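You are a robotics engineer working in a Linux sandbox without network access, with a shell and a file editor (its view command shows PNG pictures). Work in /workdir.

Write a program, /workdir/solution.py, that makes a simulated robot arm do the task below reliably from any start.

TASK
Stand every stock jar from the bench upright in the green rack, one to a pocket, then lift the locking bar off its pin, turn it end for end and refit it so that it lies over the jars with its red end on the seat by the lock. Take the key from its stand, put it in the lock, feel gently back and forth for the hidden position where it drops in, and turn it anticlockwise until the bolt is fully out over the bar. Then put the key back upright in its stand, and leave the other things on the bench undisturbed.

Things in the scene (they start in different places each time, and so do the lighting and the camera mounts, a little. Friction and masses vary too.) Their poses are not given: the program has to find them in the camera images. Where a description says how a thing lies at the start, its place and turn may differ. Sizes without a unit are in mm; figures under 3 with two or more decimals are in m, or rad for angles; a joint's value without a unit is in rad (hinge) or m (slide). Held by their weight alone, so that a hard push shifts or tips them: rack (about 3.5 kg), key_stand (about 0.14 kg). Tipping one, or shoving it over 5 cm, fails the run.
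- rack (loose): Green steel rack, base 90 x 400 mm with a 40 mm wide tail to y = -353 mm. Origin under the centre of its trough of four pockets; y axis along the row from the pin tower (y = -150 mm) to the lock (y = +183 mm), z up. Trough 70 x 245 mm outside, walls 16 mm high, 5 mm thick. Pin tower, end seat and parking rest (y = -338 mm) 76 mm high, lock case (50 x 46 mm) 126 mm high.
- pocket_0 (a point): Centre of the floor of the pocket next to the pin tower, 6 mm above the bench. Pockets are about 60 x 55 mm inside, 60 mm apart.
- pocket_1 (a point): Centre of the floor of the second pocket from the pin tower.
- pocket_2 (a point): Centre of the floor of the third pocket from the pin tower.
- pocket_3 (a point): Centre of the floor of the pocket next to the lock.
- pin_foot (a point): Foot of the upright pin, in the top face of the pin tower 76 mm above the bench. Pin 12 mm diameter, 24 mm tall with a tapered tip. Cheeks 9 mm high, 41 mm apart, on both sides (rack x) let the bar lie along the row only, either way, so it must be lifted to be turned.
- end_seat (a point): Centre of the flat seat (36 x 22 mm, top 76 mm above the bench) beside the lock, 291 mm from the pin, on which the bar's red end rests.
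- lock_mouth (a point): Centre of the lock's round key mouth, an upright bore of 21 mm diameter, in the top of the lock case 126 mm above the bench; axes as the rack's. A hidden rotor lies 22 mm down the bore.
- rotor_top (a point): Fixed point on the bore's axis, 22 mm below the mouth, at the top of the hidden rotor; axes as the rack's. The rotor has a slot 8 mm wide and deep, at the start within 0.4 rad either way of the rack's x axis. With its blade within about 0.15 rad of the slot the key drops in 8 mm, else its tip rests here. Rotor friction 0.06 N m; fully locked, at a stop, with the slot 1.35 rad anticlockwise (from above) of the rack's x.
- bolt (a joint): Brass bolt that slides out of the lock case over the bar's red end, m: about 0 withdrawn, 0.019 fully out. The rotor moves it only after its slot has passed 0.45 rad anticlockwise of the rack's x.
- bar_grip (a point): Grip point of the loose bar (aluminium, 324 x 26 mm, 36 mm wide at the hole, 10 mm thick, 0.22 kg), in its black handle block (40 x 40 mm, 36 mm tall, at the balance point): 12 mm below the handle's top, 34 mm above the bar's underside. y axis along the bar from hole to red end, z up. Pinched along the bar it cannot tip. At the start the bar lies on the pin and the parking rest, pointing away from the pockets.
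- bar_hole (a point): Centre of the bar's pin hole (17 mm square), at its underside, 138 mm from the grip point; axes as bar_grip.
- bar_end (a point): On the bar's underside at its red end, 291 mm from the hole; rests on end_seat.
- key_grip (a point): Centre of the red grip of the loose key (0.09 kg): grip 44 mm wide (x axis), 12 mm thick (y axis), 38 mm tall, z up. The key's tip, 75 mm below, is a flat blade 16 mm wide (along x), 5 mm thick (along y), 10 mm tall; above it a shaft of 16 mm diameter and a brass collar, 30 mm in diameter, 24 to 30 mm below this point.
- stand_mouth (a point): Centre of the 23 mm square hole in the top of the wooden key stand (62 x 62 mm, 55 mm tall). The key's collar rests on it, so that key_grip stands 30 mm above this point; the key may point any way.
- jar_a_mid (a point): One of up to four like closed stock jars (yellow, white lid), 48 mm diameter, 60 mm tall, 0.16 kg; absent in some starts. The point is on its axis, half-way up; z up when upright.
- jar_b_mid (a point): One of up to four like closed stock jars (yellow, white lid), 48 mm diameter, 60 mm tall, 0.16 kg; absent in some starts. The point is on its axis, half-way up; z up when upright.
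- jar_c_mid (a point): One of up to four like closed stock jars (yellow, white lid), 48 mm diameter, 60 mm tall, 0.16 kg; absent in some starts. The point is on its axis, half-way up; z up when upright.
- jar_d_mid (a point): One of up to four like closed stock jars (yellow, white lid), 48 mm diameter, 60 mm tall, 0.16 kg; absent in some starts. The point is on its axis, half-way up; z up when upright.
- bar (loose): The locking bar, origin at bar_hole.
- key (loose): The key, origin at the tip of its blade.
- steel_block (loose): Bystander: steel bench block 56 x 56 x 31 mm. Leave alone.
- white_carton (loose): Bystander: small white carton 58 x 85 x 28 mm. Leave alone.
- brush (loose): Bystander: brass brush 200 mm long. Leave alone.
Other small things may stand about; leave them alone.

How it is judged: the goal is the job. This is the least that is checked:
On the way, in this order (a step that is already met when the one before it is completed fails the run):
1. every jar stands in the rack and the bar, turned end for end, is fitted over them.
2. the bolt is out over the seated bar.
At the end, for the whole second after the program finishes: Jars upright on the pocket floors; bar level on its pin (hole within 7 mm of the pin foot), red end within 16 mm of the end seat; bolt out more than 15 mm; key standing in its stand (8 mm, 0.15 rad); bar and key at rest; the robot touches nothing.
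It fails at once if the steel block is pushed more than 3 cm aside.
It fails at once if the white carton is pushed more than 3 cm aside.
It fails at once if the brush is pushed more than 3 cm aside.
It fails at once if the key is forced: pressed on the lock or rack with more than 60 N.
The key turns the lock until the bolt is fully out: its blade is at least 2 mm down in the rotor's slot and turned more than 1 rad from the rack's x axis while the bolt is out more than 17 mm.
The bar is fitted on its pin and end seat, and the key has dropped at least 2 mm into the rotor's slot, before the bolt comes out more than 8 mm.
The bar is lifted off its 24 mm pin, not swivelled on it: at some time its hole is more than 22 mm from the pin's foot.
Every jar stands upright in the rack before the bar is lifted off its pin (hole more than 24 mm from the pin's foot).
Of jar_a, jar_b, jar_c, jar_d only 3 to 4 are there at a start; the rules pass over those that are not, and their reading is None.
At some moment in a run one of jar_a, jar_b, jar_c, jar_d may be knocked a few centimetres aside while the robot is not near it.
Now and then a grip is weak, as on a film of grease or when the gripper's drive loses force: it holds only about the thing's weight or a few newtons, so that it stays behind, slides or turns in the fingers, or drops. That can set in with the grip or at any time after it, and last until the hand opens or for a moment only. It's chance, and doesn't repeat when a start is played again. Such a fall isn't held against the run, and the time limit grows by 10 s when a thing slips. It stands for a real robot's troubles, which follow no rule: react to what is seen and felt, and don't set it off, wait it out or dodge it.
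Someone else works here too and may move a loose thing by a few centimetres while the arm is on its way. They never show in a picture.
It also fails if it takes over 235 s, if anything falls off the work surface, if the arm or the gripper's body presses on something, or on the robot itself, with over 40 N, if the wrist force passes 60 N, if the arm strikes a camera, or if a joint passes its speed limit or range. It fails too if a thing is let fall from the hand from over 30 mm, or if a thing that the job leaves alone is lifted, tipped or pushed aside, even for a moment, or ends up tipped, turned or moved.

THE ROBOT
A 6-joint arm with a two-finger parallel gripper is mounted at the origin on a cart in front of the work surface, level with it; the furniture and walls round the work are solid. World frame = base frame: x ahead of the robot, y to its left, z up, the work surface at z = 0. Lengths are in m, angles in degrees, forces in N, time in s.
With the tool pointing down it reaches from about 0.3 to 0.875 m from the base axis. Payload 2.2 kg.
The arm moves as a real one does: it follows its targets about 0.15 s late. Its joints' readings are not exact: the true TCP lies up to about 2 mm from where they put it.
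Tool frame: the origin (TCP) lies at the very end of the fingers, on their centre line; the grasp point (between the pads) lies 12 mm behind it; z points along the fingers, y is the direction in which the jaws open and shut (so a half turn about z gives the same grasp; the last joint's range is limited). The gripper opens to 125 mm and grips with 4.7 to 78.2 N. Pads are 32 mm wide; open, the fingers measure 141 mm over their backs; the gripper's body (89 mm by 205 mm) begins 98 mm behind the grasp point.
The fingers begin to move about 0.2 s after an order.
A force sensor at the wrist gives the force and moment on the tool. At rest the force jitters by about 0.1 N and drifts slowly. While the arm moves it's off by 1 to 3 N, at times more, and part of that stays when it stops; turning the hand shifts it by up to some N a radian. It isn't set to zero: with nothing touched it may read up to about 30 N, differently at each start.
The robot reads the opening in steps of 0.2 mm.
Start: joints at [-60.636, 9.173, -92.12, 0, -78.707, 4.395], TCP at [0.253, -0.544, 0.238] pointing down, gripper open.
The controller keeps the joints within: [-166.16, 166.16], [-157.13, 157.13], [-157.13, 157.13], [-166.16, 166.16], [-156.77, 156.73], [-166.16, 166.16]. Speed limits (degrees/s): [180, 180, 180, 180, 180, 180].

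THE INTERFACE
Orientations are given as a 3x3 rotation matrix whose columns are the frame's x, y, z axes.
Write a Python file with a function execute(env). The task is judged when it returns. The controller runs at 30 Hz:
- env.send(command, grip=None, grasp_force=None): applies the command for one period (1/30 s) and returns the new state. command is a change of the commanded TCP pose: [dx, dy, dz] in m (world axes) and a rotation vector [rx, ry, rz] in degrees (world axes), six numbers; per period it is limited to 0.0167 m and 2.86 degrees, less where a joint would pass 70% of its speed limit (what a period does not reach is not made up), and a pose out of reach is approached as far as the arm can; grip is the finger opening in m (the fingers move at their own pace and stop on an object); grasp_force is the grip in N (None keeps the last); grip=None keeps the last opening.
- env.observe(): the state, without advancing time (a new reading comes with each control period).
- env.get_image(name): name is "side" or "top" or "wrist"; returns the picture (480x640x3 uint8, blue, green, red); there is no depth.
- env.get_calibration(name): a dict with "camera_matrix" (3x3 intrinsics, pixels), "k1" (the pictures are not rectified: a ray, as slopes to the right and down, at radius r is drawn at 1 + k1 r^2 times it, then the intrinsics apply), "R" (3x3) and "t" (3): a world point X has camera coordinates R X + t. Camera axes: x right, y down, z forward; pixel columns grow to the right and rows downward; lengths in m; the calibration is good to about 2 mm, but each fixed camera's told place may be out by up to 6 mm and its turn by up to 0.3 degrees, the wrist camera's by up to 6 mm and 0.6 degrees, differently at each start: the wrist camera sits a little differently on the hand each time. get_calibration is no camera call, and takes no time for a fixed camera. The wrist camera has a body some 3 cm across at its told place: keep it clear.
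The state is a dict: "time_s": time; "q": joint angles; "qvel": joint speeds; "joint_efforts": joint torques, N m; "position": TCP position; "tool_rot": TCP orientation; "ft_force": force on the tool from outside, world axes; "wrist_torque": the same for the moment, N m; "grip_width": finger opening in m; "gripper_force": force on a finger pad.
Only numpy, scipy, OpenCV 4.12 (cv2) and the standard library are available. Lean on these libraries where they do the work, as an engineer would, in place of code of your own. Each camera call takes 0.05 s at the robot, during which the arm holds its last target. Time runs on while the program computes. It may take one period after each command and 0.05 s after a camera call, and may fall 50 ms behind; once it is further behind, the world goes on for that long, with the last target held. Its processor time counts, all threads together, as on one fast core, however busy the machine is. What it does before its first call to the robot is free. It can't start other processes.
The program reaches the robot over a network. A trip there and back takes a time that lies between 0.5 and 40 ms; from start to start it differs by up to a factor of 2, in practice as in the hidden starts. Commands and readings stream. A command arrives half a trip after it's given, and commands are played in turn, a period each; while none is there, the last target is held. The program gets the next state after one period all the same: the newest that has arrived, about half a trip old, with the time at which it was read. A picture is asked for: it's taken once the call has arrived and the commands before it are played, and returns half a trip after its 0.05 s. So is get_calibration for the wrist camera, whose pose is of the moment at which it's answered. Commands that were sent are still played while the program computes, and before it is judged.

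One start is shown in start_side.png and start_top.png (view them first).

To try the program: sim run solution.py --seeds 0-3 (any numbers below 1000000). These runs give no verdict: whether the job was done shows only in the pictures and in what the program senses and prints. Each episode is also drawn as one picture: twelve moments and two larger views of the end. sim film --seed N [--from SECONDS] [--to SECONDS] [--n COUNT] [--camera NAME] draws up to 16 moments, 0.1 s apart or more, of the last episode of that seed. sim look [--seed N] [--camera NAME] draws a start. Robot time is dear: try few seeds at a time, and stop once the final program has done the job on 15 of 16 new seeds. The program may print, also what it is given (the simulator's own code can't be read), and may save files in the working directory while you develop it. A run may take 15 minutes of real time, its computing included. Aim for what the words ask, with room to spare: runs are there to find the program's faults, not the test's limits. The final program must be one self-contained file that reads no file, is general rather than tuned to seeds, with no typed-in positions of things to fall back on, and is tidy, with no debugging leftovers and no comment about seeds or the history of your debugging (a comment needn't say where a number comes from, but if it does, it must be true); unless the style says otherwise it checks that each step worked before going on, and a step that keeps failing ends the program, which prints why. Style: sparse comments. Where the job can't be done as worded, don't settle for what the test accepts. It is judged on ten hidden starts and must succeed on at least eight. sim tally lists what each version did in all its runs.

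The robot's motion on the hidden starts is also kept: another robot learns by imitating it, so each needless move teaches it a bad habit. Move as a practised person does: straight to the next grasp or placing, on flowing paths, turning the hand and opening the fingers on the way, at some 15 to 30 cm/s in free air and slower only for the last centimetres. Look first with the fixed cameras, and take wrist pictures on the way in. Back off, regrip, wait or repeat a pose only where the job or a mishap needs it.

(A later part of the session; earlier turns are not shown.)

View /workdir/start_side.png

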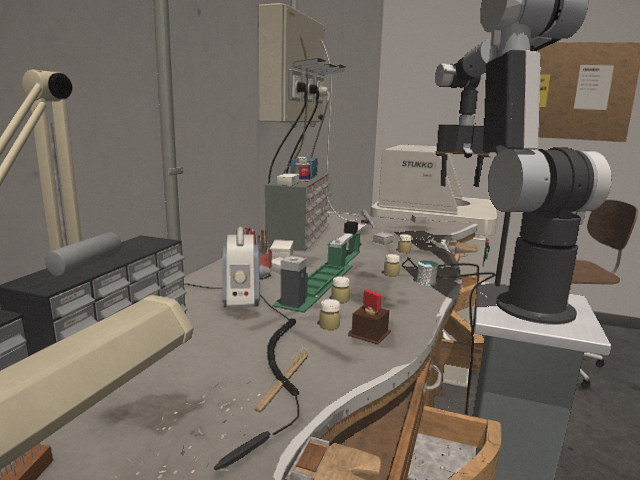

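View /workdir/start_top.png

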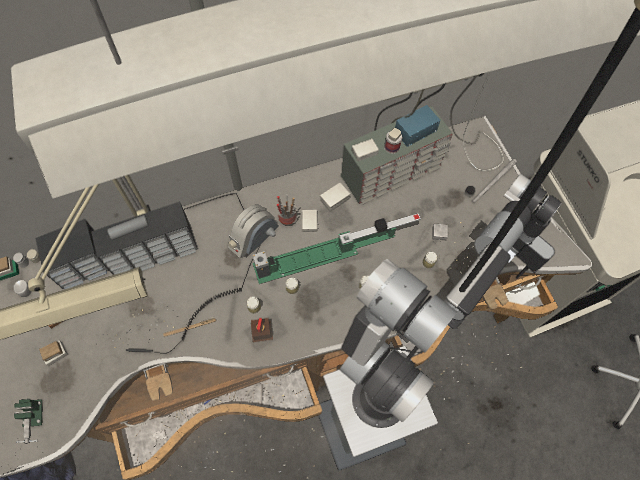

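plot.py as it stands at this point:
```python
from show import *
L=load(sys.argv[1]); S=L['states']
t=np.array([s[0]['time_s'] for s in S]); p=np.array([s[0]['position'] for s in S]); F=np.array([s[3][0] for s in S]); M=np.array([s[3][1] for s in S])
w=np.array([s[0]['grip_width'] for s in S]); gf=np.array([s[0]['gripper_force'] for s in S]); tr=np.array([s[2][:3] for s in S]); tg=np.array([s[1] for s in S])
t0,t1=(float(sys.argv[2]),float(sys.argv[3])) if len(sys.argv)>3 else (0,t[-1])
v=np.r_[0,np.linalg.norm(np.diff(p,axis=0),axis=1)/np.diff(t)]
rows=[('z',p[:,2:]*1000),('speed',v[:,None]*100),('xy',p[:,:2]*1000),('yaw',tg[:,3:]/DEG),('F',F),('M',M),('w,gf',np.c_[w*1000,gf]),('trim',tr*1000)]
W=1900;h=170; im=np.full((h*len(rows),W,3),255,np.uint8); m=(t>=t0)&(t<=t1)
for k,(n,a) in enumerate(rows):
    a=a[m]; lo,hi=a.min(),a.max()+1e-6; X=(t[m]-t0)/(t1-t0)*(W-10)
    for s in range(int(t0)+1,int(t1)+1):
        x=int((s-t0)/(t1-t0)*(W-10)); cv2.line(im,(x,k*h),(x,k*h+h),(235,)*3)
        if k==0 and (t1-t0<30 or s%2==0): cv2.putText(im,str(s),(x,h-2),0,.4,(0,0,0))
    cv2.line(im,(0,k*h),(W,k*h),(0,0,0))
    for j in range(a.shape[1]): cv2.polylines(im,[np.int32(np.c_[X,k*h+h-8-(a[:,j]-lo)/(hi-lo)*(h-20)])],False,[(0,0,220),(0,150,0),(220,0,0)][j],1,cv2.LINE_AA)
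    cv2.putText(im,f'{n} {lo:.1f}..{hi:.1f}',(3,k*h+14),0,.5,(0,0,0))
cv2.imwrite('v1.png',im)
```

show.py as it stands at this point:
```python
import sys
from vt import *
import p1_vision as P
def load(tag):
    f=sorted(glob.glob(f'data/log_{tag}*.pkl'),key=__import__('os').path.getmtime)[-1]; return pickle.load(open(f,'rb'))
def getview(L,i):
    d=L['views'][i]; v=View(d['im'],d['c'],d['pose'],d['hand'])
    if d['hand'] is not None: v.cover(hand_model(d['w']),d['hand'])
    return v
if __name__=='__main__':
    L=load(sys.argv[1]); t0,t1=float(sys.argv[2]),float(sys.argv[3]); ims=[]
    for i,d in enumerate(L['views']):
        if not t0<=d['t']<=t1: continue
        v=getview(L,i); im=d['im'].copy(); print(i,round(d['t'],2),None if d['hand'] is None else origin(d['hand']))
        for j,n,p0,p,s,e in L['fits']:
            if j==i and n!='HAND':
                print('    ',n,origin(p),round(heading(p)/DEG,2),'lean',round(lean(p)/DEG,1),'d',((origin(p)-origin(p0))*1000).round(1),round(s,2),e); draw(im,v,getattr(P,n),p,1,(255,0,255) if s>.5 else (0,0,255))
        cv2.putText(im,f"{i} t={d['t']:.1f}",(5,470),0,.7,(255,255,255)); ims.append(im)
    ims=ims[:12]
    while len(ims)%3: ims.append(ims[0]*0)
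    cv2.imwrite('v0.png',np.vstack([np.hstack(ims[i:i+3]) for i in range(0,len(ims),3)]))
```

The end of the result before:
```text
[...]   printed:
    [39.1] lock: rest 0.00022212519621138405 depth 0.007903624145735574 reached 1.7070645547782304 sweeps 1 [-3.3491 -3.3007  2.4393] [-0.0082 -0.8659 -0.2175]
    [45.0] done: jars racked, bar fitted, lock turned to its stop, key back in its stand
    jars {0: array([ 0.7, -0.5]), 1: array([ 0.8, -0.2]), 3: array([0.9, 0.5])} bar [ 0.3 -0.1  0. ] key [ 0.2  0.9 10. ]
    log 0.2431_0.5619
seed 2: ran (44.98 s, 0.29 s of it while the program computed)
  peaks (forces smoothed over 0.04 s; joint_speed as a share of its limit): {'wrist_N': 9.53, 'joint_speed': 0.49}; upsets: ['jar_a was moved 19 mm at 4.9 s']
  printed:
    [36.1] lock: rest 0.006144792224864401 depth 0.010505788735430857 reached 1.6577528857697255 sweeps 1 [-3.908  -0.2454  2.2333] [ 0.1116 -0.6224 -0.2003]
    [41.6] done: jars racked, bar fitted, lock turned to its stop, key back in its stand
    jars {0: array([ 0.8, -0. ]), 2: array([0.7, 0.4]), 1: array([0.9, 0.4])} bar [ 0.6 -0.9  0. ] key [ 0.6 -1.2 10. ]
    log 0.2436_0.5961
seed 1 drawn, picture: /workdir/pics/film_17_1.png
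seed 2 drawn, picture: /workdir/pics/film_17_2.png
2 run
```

```bash
cd /workdir; python3 plot.py 0.2436; cat > last.py <<'E'
from show import *
o=[]
for t in sys.argv[1:]:
    L=load(t); im=L['views'][-1]['im'].copy(); cv2.putText(im,t,(5,380),0,.7,(255,255,255)); o.append(im[100:400])
while len(o)%3: o.append(o[0]*0)
cv2.imwrite('v0.png',np.vstack([np.hstack(o[i:i+3]) for i in range(0,len(o),3)]))
E
python3 last.py 0.2431 0.2436
```

View /workdir/v0.png

View /workdir/v1.png

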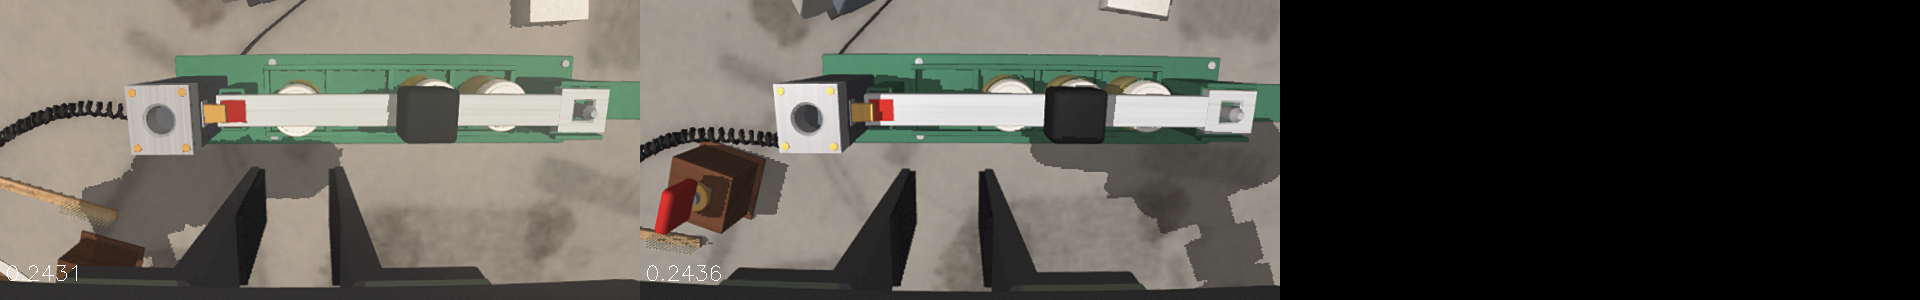

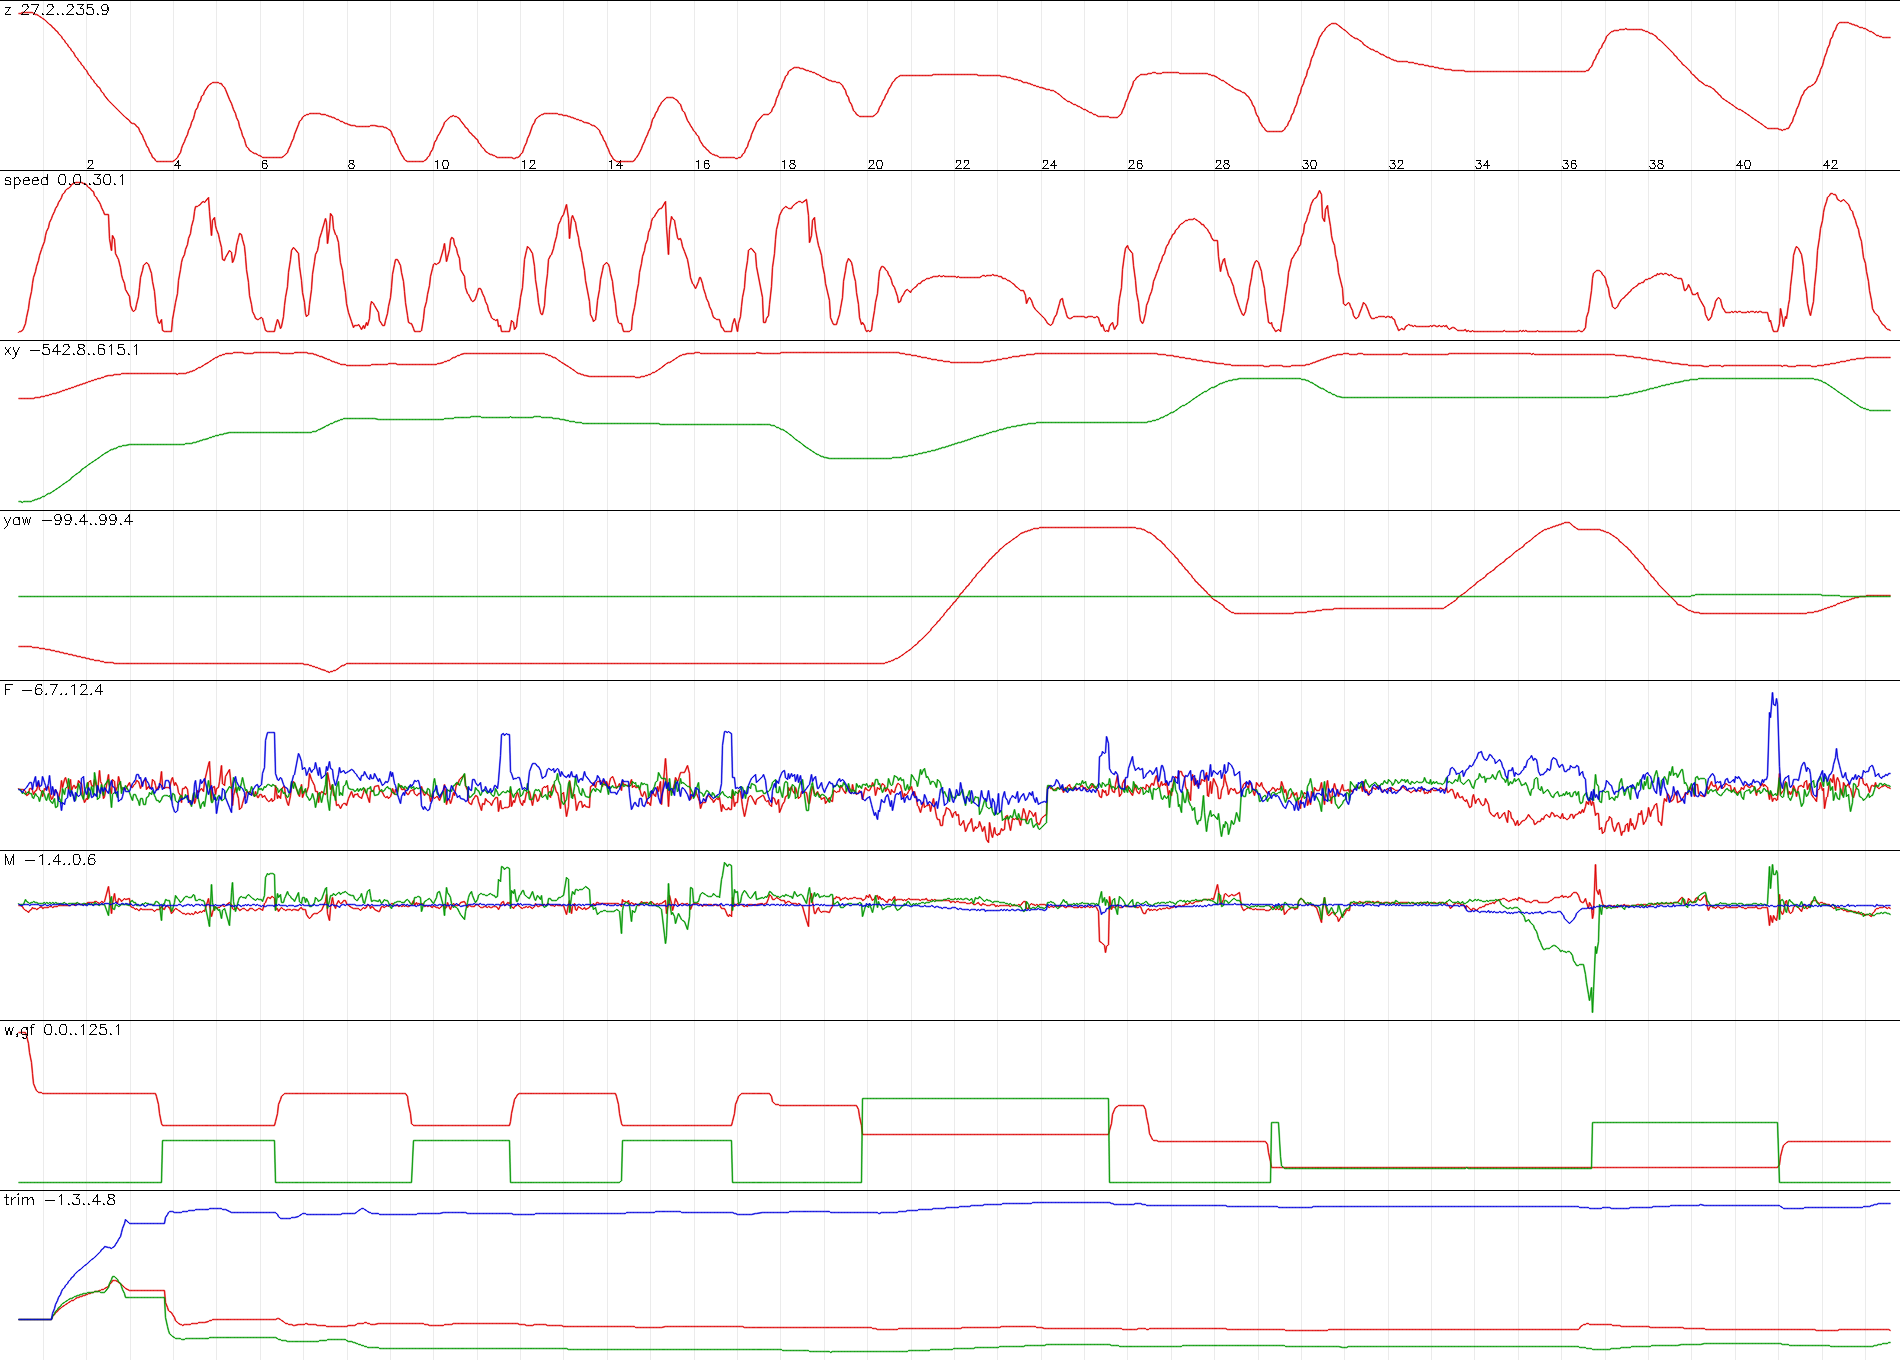

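```bash
cd /workdir; python3 show.py 0.2436 0 13.8 | head -80; python3 show.py 0.2436 4.5 13.8 >/dev/null
```

View /workdir/v0.png

```text
0 0.05 [ 0.2537 -0.5427  0.2345]
1 0.11 None
     RACK [ 0.6107  0.0833 -0.    ] 1.55 lean 0.0 d [-2.2  2.5  0. ] 0.73 66
     JAR [ 0.4547 -0.0946  0.03  ] 0.0 lean 0.0 d [-2.3 -0.5  0. ] 0.79 20
     JAR [0.5128 0.1043 0.03  ] 0.0 lean 0.0 d [0.4 0.2 0. ] 1.0 23
     JAR [0.4305 0.0632 0.03  ] 0.0 lean 0.0 d [-0.3  0.8  0. ] 1.0 23
2 0.16 None
     JAR [ 0.4497 -0.0712  0.03  ] 0.0 lean 0.0 d [-2.5 13.   0. ] 0.64 24
     JAR [0.4266 0.0786 0.03  ] 0.0 lean 0.0 d [-2.4  3.8  0. ] 0.95 35
     JAR [0.5084 0.1202 0.03  ] 0.0 lean 0.0 d [0.3 4.2 0. ] 1.0 36
3 2.47 [ 0.4226 -0.1682  0.1198]
     JAR [ 0.4496 -0.0953  0.03  ] 0.0 lean 0.0 d [-5.1 -0.8  0. ] 0.83 85
     JAR [0.5128 0.1043 0.03  ] 0.0 lean 0.0 d [0. 0. 0.] 0.0 0
     JAR [0.4305 0.0632 0.03  ] 0.0 lean 0.0 d [0. 0. 0.] 0.0 0
4 2.95 [ 0.448 -0.103  0.089]
     JAR [ 0.4492 -0.0959  0.03  ] 0.0 lean 0.0 d [-0.4 -0.6  0. ] 0.76 79
     JAR [0.5128 0.1043 0.03  ] 0.0 lean 0.0 d [0. 0. 0.] 0.0 0
     JAR [0.4305 0.0632 0.03  ] 0.0 lean 0.0 d [0. 0. 0.] 0.0 0
5 4.77 [ 0.5185 -0.0603  0.1255]
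     JAR [ 0.5184 -0.0584  0.1278] -0.04 lean 0.2 d [ 0.  -0.1  0. ] 0.76 62
     JAR [ 0.5184 -0.059   0.1297] -0.03 lean 0.8 d [-0.  -0.8  1.9] 0.79 64
     RACK [ 0.6061  0.084  -0.    ] 1.59 lean 0.0 d [-4.5  0.6  0. ] 0.91 65
6 5.26 [ 0.6016 -0.0132  0.1268]
     JAR [ 0.6015 -0.0112  0.1292] 0.06 lean 0.1 d [-0.  0. -0.] 0.76 63
     JAR [ 0.6015 -0.0119  0.1311] 0.07 lean 0.9 d [-0.1 -0.7  2. ] 0.83 65
     RACK [ 0.6055  0.0834 -0.    ] 1.38 lean 0.0 d [-0.7 -0.6  0. ] 0.92 94
7 6.84 [ 0.6076 -0.009   0.0659]
     JAR [0.5128 0.1043 0.03  ] 0.0 lean 0.0 d [0. 0. 0.] 0.0 0
     JAR [0.4305 0.0632 0.03  ] 0.0 lean 0.0 d [0. 0. 0.] 0.0 0
     JAR [ 0.6085 -0.0066  0.036 ] 0.0 lean 0.0 d [ 0.8 -0.   0. ] 0.8 81
     JAR [0.4226 0.0626 0.03  ] 0.0 lean 0.0 d [-0.3 -1.8  0. ] 0.7 19
8 7.46 [0.5793 0.0239 0.0939]
     JAR [0.5128 0.1043 0.03  ] 0.0 lean 0.0 d [0. 0. 0.] 0.0 0
     JAR [0.4241 0.063  0.03  ] 0.0 lean 0.0 d [-6.5 -0.2  0. ] 0.79 61
     JAR [0.5215 0.0943 0.03  ] 0.0 lean 0.0 d [-0.8 -4.5  0. ] 0.71 22
9 8.07 [0.5137 0.1026 0.0795]
     JAR [0.4246 0.0615 0.03  ] 0.0 lean 0.0 d [ 0.6 -1.5  0. ] 0.8 79
     JAR [0.5148 0.1072 0.03  ] 0.0 lean 0.0 d [2.  2.9 0. ] 0.04 10
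     JAR [0.5216 0.0939 0.03  ] 0.0 lean 0.0 d [-0.4 -1.1  0. ] 0.7 73
10 8.69 [0.5185 0.0979 0.078 ]
     JAR [0.4247 0.0616 0.03  ] 0.0 lean 0.0 d [0. 0. 0.] 0.85 81
     JAR [0.5219 0.0937 0.03  ] 0.0 lean 0.0 d [ 0.3 -0.2  0. ] 0.67 74
11 10.18 [0.5258 0.0949 0.0679]
     JAR [0.5257 0.0952 0.0706] 0.01 lean 0.0 d [-0.   0.3  0. ] 0.61 59
     JAR [0.5257 0.0945 0.0727] 0.02 lean 0.9 d [-0.1 -0.4  2.1] 0.79 63
     RACK [ 0.6055  0.084  -0.    ] 1.45 lean 0.0 d [0.1 0.6 0. ] 0.89 75
12 10.67 [0.5947 0.1112 0.0851]
     JAR [0.5946 0.1116 0.0877] 0.03 lean 0.1 d [-0.1  0.1 -0. ] 0.7 61
     JAR [0.5946 0.1107 0.0901] 0.04 lean 1.0 d [-0.1 -0.8  2.3] 0.79 63
     RACK [ 0.6051  0.0836 -0.    ] 1.39 lean 0.0 d [-0.4 -0.4  0. ] 1.0 86
13 12.25 [0.6044 0.1132 0.0652]
     JAR [0.4237 0.0621 0.03  ] 0.0 lean 0.0 d [-1.   0.5  0. ] 0.8 58
     JAR [0.6051 0.114  0.036 ] 0.0 lean 0.0 d [0.7 0.4 0. ] 0.72 77
14 13.03 [0.5282 0.0917 0.0925]
     JAR [0.4237 0.0614 0.03  ] 0.0 lean 0.0 d [ 0.  -0.7  0. ] 0.92 85
15 13.55 [0.4307 0.0638 0.0821]
     JAR [0.4242 0.0611 0.03  ] 0.0 lean 0.0 d [ 0.6 -0.3  0. ] 0.69 74
```

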